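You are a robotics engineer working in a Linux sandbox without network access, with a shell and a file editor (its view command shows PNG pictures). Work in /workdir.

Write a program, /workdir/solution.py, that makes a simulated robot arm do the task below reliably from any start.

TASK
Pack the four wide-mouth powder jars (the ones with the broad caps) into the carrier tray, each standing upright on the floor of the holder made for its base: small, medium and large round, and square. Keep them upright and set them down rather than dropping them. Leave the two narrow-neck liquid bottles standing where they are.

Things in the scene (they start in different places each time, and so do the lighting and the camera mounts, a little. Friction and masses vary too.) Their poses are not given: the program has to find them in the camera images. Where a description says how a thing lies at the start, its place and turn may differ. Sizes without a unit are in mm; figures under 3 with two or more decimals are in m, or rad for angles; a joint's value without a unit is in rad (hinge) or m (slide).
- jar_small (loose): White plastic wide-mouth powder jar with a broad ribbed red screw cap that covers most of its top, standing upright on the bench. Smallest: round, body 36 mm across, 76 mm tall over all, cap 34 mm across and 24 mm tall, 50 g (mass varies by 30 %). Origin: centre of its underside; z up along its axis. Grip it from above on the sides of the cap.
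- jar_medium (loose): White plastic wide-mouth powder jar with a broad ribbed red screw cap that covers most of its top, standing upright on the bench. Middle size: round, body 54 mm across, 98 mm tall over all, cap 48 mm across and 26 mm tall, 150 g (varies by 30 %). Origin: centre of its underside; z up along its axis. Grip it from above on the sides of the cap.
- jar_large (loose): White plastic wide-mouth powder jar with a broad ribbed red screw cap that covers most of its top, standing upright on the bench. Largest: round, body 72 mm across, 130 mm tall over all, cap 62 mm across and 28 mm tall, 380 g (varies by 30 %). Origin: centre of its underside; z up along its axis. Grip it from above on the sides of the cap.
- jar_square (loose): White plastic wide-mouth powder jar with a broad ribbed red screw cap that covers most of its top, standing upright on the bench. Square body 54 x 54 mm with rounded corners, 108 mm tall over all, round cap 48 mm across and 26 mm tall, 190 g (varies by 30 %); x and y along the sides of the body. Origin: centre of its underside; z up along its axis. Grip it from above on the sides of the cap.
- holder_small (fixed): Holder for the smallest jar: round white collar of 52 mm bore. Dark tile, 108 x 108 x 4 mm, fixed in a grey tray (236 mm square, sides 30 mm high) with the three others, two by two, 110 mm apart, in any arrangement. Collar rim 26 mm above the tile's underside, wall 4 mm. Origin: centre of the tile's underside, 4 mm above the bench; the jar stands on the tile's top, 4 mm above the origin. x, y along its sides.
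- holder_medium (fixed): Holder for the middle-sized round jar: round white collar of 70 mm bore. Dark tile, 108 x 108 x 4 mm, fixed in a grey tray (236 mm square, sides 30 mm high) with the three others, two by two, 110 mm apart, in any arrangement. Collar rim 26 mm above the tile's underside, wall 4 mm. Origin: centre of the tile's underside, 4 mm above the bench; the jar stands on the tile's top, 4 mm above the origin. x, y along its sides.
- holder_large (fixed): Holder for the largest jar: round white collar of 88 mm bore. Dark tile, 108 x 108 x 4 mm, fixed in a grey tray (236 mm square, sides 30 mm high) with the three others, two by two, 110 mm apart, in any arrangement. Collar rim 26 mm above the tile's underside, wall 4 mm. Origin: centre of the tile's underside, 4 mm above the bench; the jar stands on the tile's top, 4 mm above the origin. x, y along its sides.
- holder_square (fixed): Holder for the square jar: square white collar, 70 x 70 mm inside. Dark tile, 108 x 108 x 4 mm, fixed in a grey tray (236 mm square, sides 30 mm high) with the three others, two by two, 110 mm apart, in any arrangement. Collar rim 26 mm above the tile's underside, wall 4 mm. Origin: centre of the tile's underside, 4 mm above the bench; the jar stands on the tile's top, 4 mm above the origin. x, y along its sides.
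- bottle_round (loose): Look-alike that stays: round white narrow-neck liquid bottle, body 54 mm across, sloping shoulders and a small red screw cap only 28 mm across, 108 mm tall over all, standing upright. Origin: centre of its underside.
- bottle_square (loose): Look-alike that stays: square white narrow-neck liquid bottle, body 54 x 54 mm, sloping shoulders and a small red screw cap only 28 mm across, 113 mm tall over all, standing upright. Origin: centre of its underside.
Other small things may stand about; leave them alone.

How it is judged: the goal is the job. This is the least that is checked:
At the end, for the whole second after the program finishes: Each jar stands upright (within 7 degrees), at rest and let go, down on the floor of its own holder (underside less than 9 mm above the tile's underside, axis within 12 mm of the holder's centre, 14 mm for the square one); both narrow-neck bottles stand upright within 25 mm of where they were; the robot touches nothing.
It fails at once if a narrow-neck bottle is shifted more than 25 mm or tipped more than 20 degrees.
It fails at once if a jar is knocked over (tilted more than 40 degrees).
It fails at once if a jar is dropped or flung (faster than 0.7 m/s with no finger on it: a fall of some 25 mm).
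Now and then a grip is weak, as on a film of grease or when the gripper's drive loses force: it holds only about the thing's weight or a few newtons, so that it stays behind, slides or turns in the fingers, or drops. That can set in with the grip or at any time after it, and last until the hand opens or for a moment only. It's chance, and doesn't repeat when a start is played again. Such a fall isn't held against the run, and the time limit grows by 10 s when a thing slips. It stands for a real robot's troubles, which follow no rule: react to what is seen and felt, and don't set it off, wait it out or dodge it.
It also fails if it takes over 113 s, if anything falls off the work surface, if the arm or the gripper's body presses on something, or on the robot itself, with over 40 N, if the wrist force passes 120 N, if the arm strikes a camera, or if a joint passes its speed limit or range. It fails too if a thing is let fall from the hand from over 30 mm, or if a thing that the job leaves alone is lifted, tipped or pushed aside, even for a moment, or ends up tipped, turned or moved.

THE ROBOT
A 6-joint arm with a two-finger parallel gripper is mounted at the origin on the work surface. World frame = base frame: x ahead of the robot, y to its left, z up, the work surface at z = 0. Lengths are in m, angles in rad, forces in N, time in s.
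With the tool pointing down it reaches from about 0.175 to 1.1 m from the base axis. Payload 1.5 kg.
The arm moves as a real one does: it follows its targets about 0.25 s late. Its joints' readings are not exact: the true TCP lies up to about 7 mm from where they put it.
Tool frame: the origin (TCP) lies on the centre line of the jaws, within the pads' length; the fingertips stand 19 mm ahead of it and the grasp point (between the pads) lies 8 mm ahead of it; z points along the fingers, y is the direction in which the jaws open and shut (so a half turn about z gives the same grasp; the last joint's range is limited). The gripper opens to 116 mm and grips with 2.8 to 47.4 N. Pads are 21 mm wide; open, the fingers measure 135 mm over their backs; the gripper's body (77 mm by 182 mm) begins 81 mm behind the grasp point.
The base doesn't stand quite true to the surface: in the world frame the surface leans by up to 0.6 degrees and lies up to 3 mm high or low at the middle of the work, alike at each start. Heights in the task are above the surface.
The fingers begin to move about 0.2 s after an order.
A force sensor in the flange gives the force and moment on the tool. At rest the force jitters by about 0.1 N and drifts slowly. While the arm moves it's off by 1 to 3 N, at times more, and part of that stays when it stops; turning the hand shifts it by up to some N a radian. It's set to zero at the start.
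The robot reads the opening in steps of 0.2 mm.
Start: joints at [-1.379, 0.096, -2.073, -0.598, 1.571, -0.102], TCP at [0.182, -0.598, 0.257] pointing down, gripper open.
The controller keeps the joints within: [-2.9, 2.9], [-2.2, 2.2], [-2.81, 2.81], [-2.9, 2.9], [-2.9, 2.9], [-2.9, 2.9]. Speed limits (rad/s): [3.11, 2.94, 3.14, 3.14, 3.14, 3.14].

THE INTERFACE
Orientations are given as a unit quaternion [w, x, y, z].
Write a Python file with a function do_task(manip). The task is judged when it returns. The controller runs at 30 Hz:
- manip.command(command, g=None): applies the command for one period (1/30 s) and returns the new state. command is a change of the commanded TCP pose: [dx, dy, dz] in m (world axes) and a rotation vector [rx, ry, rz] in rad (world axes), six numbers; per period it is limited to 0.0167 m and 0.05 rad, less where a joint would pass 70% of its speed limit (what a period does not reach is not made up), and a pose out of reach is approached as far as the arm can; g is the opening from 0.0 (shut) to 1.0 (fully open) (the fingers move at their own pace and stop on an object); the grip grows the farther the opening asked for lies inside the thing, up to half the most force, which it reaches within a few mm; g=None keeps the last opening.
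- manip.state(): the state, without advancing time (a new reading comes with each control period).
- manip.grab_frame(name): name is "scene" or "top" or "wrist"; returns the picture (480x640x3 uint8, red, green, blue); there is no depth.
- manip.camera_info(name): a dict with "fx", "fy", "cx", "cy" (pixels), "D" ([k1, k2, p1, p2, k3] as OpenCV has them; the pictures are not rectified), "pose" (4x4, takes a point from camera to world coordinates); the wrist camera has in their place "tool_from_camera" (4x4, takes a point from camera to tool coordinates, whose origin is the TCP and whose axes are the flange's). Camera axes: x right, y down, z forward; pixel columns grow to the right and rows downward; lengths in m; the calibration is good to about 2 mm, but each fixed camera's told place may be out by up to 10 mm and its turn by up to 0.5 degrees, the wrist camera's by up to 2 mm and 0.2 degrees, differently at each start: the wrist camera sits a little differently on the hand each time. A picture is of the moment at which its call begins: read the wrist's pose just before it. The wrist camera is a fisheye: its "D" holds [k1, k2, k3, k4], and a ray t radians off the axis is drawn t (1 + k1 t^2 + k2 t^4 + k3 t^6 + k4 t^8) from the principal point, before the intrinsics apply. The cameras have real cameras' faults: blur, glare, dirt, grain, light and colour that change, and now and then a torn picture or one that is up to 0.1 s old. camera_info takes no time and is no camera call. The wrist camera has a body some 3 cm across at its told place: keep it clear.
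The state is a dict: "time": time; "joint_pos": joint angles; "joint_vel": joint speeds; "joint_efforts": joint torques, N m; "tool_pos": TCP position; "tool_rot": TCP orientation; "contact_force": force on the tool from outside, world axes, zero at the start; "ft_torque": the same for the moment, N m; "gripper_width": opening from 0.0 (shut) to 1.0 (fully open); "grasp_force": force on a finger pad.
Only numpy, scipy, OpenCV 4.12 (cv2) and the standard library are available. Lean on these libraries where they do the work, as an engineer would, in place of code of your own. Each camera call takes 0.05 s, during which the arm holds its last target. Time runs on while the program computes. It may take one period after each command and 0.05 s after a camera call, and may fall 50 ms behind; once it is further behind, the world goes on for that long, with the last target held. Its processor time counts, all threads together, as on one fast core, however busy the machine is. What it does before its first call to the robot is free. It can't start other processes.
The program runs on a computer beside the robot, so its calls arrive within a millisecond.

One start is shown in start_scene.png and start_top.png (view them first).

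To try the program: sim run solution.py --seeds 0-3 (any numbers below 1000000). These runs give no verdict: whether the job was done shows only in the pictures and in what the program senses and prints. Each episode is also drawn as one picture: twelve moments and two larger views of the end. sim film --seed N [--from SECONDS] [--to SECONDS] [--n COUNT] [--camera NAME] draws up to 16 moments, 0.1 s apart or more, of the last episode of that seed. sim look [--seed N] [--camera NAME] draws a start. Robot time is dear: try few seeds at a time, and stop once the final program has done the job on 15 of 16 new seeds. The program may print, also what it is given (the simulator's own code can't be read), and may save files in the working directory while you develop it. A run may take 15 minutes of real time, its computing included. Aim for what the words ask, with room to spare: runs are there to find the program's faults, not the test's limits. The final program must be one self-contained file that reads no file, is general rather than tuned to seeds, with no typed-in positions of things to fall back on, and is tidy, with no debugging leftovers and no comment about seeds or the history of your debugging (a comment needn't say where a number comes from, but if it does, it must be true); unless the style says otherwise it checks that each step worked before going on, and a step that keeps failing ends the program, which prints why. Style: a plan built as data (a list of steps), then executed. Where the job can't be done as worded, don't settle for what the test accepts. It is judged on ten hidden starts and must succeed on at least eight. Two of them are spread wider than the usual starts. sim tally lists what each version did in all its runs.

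View /workdir/start_scene.png

View /workdir/start_top.png

```bash
cd /workdir; ls -la; sim --help; sim run --help; sim look --help; sim film --help; nproc; python3 -c "import cv2,scipy,numpy;print(cv2.__version__,scipy.__version__,numpy.__version__)"
```

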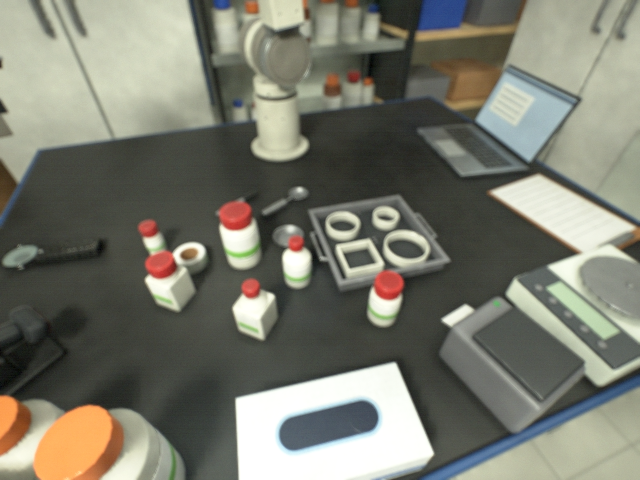

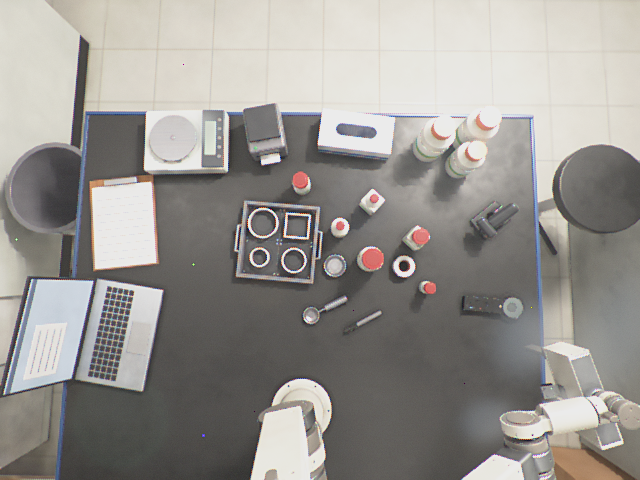

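```text
total 860
drwxr-xr-x  3 agent agent   4096 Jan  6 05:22 .
drwxr-xr-x 23 root  root    4096 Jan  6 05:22 ..
drwxr-xr-x  2 agent agent   4096 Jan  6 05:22 pics
-rw-r--r--  1 agent agent 434407 Jan  1  1970 start_scene.png
-rw-r--r--  1 agent agent 427613 Jan  1  1970 start_top.png
usage: sim [-h] {run,look,film,tally} ...

positional arguments:
  {run,look,film,tally}

options:
  -h, --help            show this help message and exit
usage: sim run [-h] [--seeds SEEDS] [--film] program

positional arguments:
  program

options:
  -h, --help     show this help message and exit
  --seeds SEEDS
  --film
usage: sim look [-h] [--seed SEED] [--camera CAMERA]

options:
  -h, --help       show this help message and exit
  --seed SEED
  --camera CAMERA
usage: sim film [-h] [--seed SEED] [--from START] [--to STOP] [--n N]
                [--camera CAMERA]

options:
  -h, --help       show this help message and exit
  --seed SEED
  --from START
  --to STOP
  --n N
  --camera CAMERA
4
4.12.0 1.16.1 2.3.5
```

```bash
cd /workdir; for s in 1 2 3 4 5 6; do sim look --seed $s --camera top; done; sim look --seed 1 --camera wrist; sim look --seed 1; ls pics; sim tally
```

```text
picture: /workdir/pics/look_1.png
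picture: /workdir/pics/look_2.png
picture: /workdir/pics/look_3.png
picture: /workdir/pics/look_4.png
picture: /workdir/pics/look_5.png
picture: /workdir/pics/look_6.png
picture: /workdir/pics/look_7.png
picture: /workdir/pics/look_8.png
look_1.png
look_2.png
look_3.png
look_4.png
look_5.png
look_6.png
look_7.png
look_8.png
no runs yet
```

```bash
cd /workdir; python3 -c "
import cv2,numpy as np
im=[cv2.imread(f'pics/look_{i}.png') for i in range(1,9)]
print([i.shape for i in im])
im=[cv2.resize(i,(640,480)) for i in im]
cv2.imwrite('m.png',np.vstack([np.hstack(im[0:3]),np.hstack(im[3:6]),np.hstack(im[6:8]+[im[0]*0])]))"
```

View /workdir/m.png

```text
[(480, 640, 3), (480, 640, 3), (480, 640, 3), (480, 640, 3), (480, 640, 3), (480, 640, 3), (480, 640, 3), (480, 640, 3)]
```

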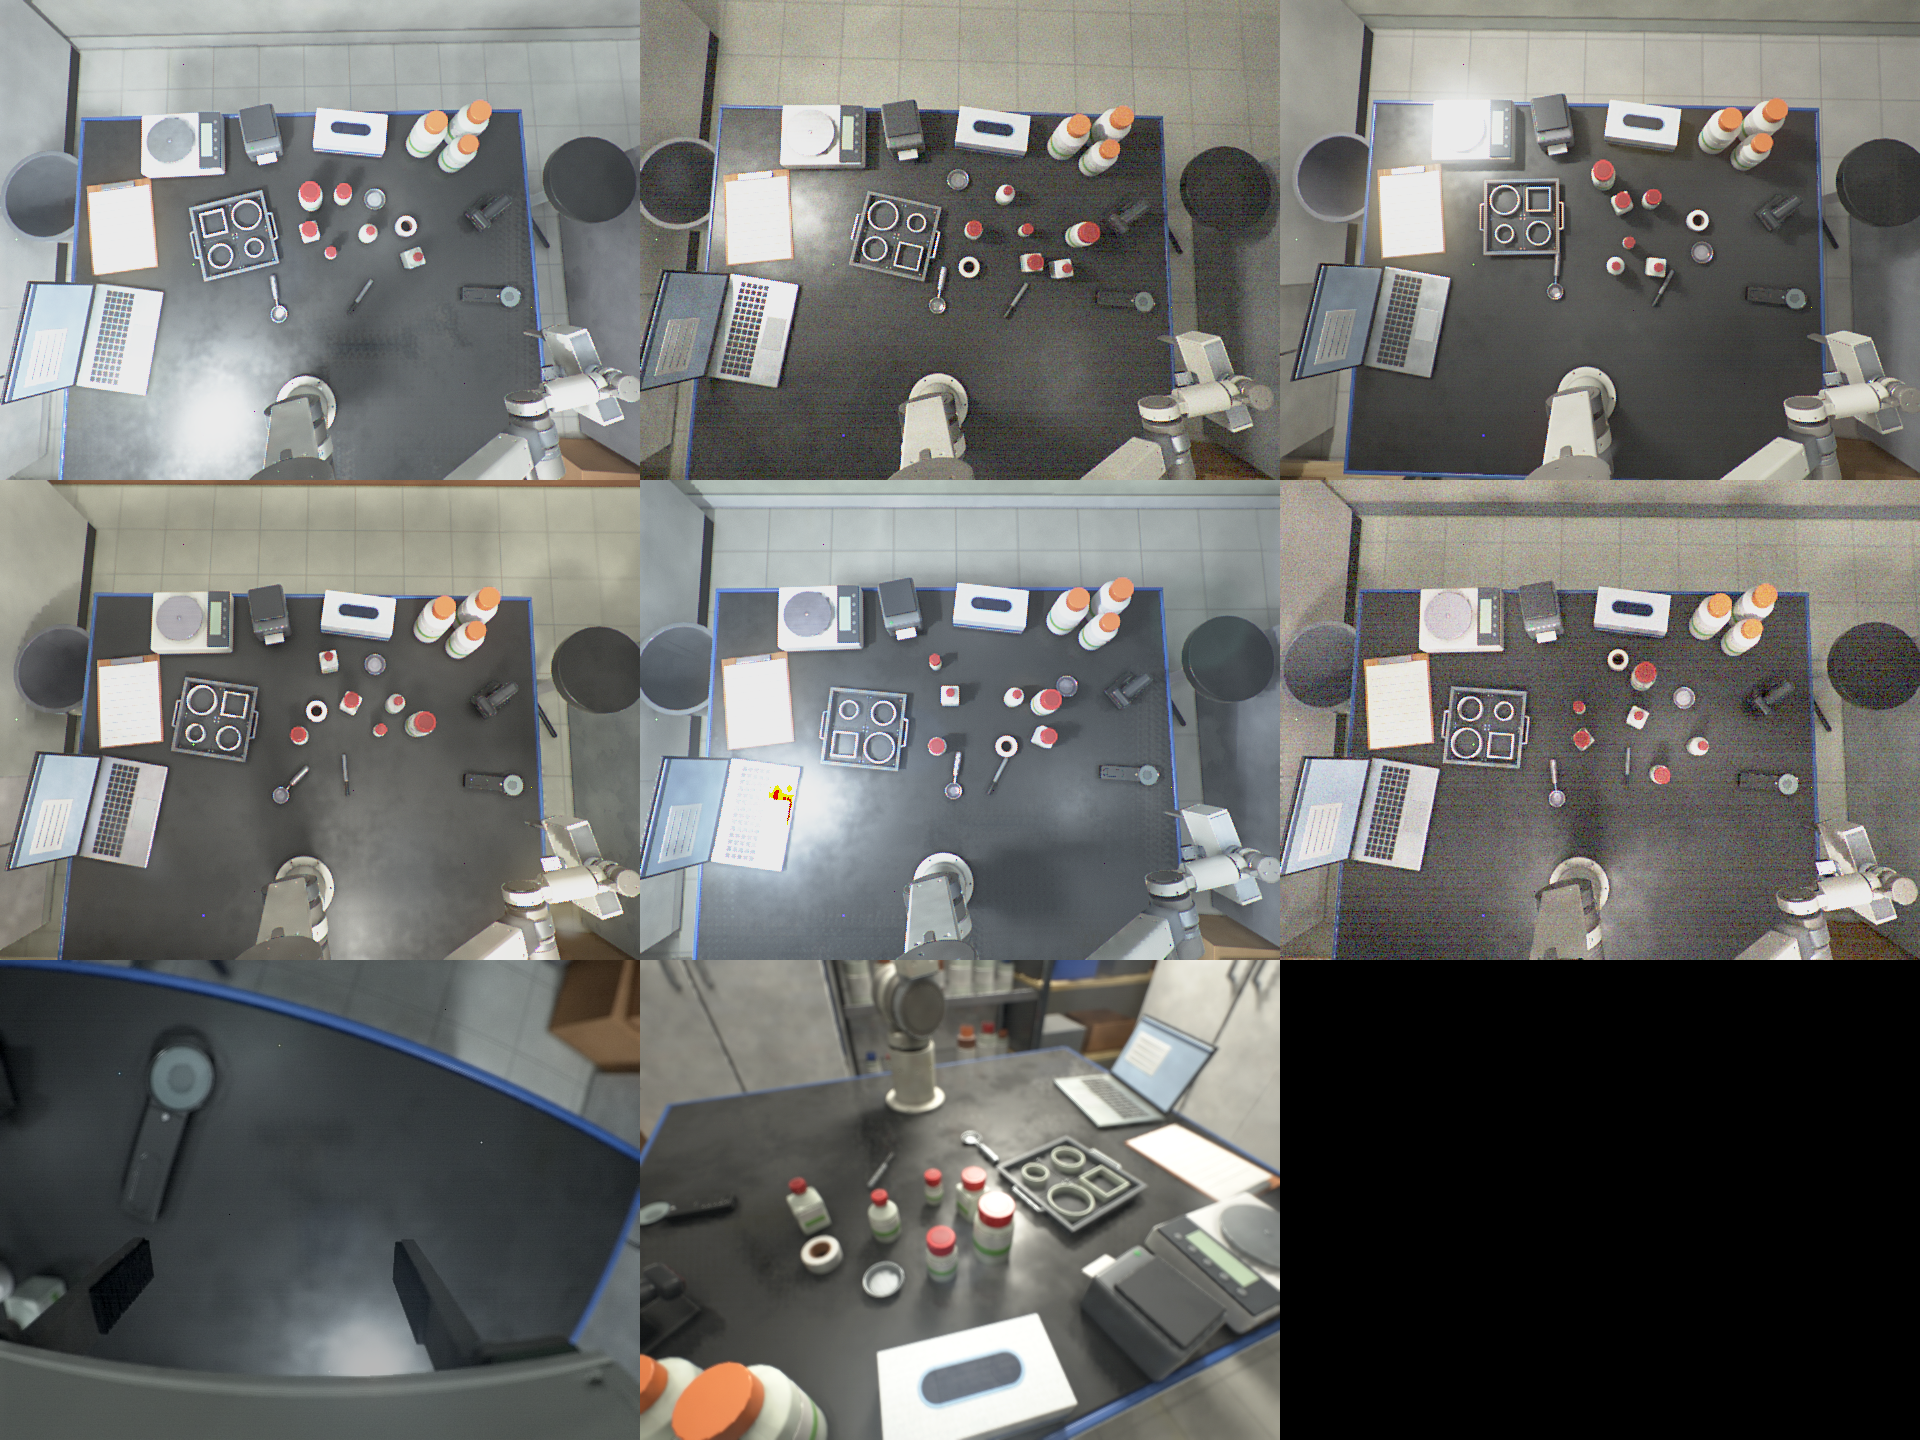

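```bash
cd /workdir; mkdir -p d; cat > probe0.py <<'E'
import numpy as np
def do_task(m):
    np.set_printoptions(precision=4,suppress=True)
    for n in ['scene','top','wrist']: print(n,m.camera_info(n))
    print(m.state())
E
sim run probe0.py --seeds 1
```

```text
seed 1: ran (1.3 s)
  peaks (forces smoothed over 0.04 s; joint_speed as a share of its limit): {'wrist_N': 0.04, 'joint_speed': 0.0}
  printed:
    scene {'fx': 330.26666666666665, 'fy': 330.26666666666665, 'cx': 319.5, 'cy': 239.5, 'D': array([-0.0033,  0.0014,  0.    ,  0.    ,  0.    ]), 'pose': array([[ 0.3563,  0.6552, -0.6661,  0.9976],
           [ 0.9343, -0.2404,  0.2632, -0.2314],
           [ 0.0123, -0.7162, -0.6978,  0.5184],
           [ 0.    ,  0.    ,  0.    ,  1.    ]])}
    top {'fx': 366.35, 'fy': 366.46, 'cx': 321.98, 'cy': 233.03, 'D': array([-0.0326,  0.0369, -0.0002, -0.0002, -0.0128]), 'pose': array([[-0.0199, -0.9916,  0.1278,  0.3805],
           [-0.9998,  0.0204,  0.0029, -0.0519],
           [-0.0055, -0.1277, -0.9918,  1.1895],
           [ 0.    ,  0.    ,  0.    ,  1.    ]])}
    wrist {'fx': 419.3, 'fy': 419.0, 'cx': 319.5, 'cy': 239.5, 'D': array([-0.012,  0.   ,  0.   ,  0.   ]), 'tool_from_camera': array([[-0.0012, -0.9685, -0.2492,  0.0751],
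           [ 1.    , -0.0012, -0.0003,  0.0235],
           [ 0.    , -0.2492,  0.9685, -0.1608],
           [ 0.    ,  0.    ,  0.    ,  1.    ]])}
    {'time': 0.0, 'joint_pos': array([-1.3785,  0.096 , -2.0738, -0.5975,  1.5708, -0.1025]), 'joint_vel': array([-0.0001,  0.0002, -0.0007, -0.    ,  0.0011,  0.0009]), 'joint_efforts': array([ -0.1549, -28.5541,  20.8497,  -2.3787,  -0.0012,   0.0098]), 'tool_pos': array([ 0.1815, -0.5976,  0.2567]), 'tool_rot': array([-0.0005,  0.8033, -0.5956, -0.0006]), 'contact_force': array([0., 0., 0.]), 'ft_torque': array([0.0099, 0.0066, 0.0037]), 'grasp_force': 0.0, 'gripper_width': 1.0006033442509914}
1 run
```

```bash
cd /workdir; cat > probe1.py <<'E'
import numpy as np, cv2, pickle, time
from scipy.spatial.transform import Rotation as Rot
def do_task(m):
    np.set_printoptions(precision=4,suppress=True)
    D={'info':{n:m.camera_info(n) for n in ['scene','top','wrist']},'fr':[],'log':[]}
    def snap(n):
        s=m.state(); D['fr'].append((n,s,m.grab_frame(n)))
    s=m.state(); q=s['tool_rot']; R=Rot.from_quat([*q[1:],q[0]])
    cur=[np.array(s['tool_pos']),np.arctan2(*R.as_matrix()[[1,0],0])]
    def go(p,yaw,g=None,w=15):
        p=np.array(p); d=p-cur[0]; dy=yaw-cur[1]
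        T=max(np.linalg.norm(d)*1.875/0.45,abs(dy)*1.875/1.3,0.4); n=int(T*30)+1
        u=np.linspace(0,1,n+1); f=10*u**3-15*u**4+6*u**5
        for i,k in enumerate(np.diff(f)):
            D['log'].append((cur[0]+d*f[i+1],m.command([*(d*k),0,0,dy*k],g)))
        for i in range(w): D['log'].append((p,m.command([0]*6)))
        cur[:]=p,yaw
        print(p,m.state()['tool_pos']-p,m.state()['contact_force'],m.state()['time'])
    for i in range(3): snap('top')
    snap('scene')
    for p,y in [((0.45,-0.25,0.30),0),((0.45,-0.05,0.30),0),((0.45,0.2,0.30),0),((0.45,0.2,0.18),0),((0.45,-0.08,0.19),0),((0.45,-0.08,0.19),1.57)]:
        go(p,y); snap('wrist'); snap('wrist')
    pickle.dump(D,open('d/p1_%d.pkl'%(D['fr'][0][2].astype(int).sum()%100000),'wb'))
E
sim run probe1.py --seeds 1-3; sim run probe1.py --seeds 6; ls -t d
```

```text
seed 1: ran (12.83 s)
  peaks (forces smoothed over 0.04 s; joint_speed as a share of its limit): {'wrist_N': 1.72, 'joint_speed': 0.4}
  printed:
    [ 0.45 -0.25  0.3 ] [-0.0006 -0.0011  0.0011] [ 1.8023  7.6207 -0.4289] 2.5667
    [ 0.45 -0.05  0.3 ] [ 0.0006 -0.0023  0.001 ] [2.1922 7.4665 0.0408] 4.0
    [0.45 0.2  0.3 ] [-0.0005 -0.0022  0.0003] [ 1.7332  7.0339 -0.0372] 5.6667
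    [0.45 0.2  0.18] [0.002  0.     0.0044] [2.2979 7.234  0.5063] 6.7667
    [ 0.45 -0.08  0.19] [0.0001 0.0011 0.0012] [ 1.8305  7.7212 -0.1569] 8.5667
    [ 0.45 -0.08  0.19] [ 0.0001 -0.0004  0.0008] [-6.1739 11.6007 -0.2503] 11.4333
seed 2: ran (12.83 s)
  peaks (forces smoothed over 0.04 s; joint_speed as a share of its limit): {'wrist_N': 1.72, 'joint_speed': 0.4}
  printed:
    [ 0.45 -0.25  0.3 ] [-0.0006 -0.0011  0.0011] [-0.4895  2.2178 -0.1069] 2.5667
    [ 0.45 -0.05  0.3 ] [ 0.0005 -0.0023  0.001 ] [-0.152   2.5575  0.2703] 4.0
    [0.45 0.2  0.3 ] [-0.0005 -0.0022  0.0003] [-0.5439  2.1108 -0.2419] 5.6667
    [0.45 0.2  0.18] [0.0019 0.     0.0044] [ 0.31    2.7655 -0.1272] 6.7667
    [ 0.45 -0.08  0.19] [0.0001 0.0011 0.0012] [-0.2681  2.5545 -0.2957] 8.5667
    [ 0.45 -0.08  0.19] [ 0.0001 -0.0004  0.0008] [-3.7734  3.0366  0.1317] 11.4333
seed 3: ran (12.83 s)
  peaks (forces smoothed over 0.04 s; joint_speed as a share of its limit): {'wrist_N': 1.71, 'joint_speed': 0.4}
  printed:
    [ 0.45 -0.25  0.3 ] [-0.0006 -0.0011  0.0011] [-2.5409 -0.0371 -0.5701] 2.5667
    [ 0.45 -0.05  0.3 ] [ 0.0005 -0.0023  0.001 ] [-2.0692  0.0552 -0.1438] 4.0
    [0.45 0.2  0.3 ] [-0.0005 -0.0022  0.0003] [-2.3073 -0.1883 -0.1346] 5.6667
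    [0.45 0.2  0.18] [0.0019 0.     0.0044] [-1.9707  0.485   0.0131] 6.7667
    [ 0.45 -0.08  0.19] [0.0001 0.0011 0.0012] [-2.3524  0.376  -0.8519] 8.5667
    [ 0.45 -0.08  0.19] [ 0.0001 -0.0004  0.0008] [-2.9571 -2.1934 -0.5407] 11.4333
seed 1 drawn, picture: /workdir/pics/film_4_1.png
seed 2 drawn, picture: /workdir/pics/film_4_2.png
seed 3 drawn, picture: /workdir/pics/film_4_3.png
3 run
seed 6: ran (12.83 s)
  peaks (forces smoothed over 0.04 s; joint_speed as a share of its limit): {'wrist_N': 1.72, 'joint_speed': 0.4}
  printed:
    [ 0.45 -0.25  0.3 ] [-0.0006 -0.0011  0.0011] [-6.2096 -1.7395  0.204 ] 2.5667
    [ 0.45 -0.05  0.3 ] [ 0.0006 -0.0023  0.001 ] [-6.5198 -1.5758 -0.0404] 4.0
    [0.45 0.2  0.3 ] [-0.0004 -0.0022  0.0003] [-6.5413 -2.0235  0.1619] 5.6667
    [0.45 0.2  0.18] [0.002  0.     0.0044] [-6.3667 -1.3468 -0.1877] 6.7667
    [ 0.45 -0.08  0.19] [0.0001 0.0011 0.0012] [-6.5815 -0.9839  0.1122] 8.5667
    [ 0.45 -0.08  0.19] [ 0.0001 -0.0004  0.0008] [-5.6601 -9.4478  0.0702] 11.4333
seed 6 drawn, picture: /workdir/pics/film_5_6.png
1 run
p1_35359.pkl
p1_52543.pkl
p1_31535.pkl
p1_54180.pkl
```

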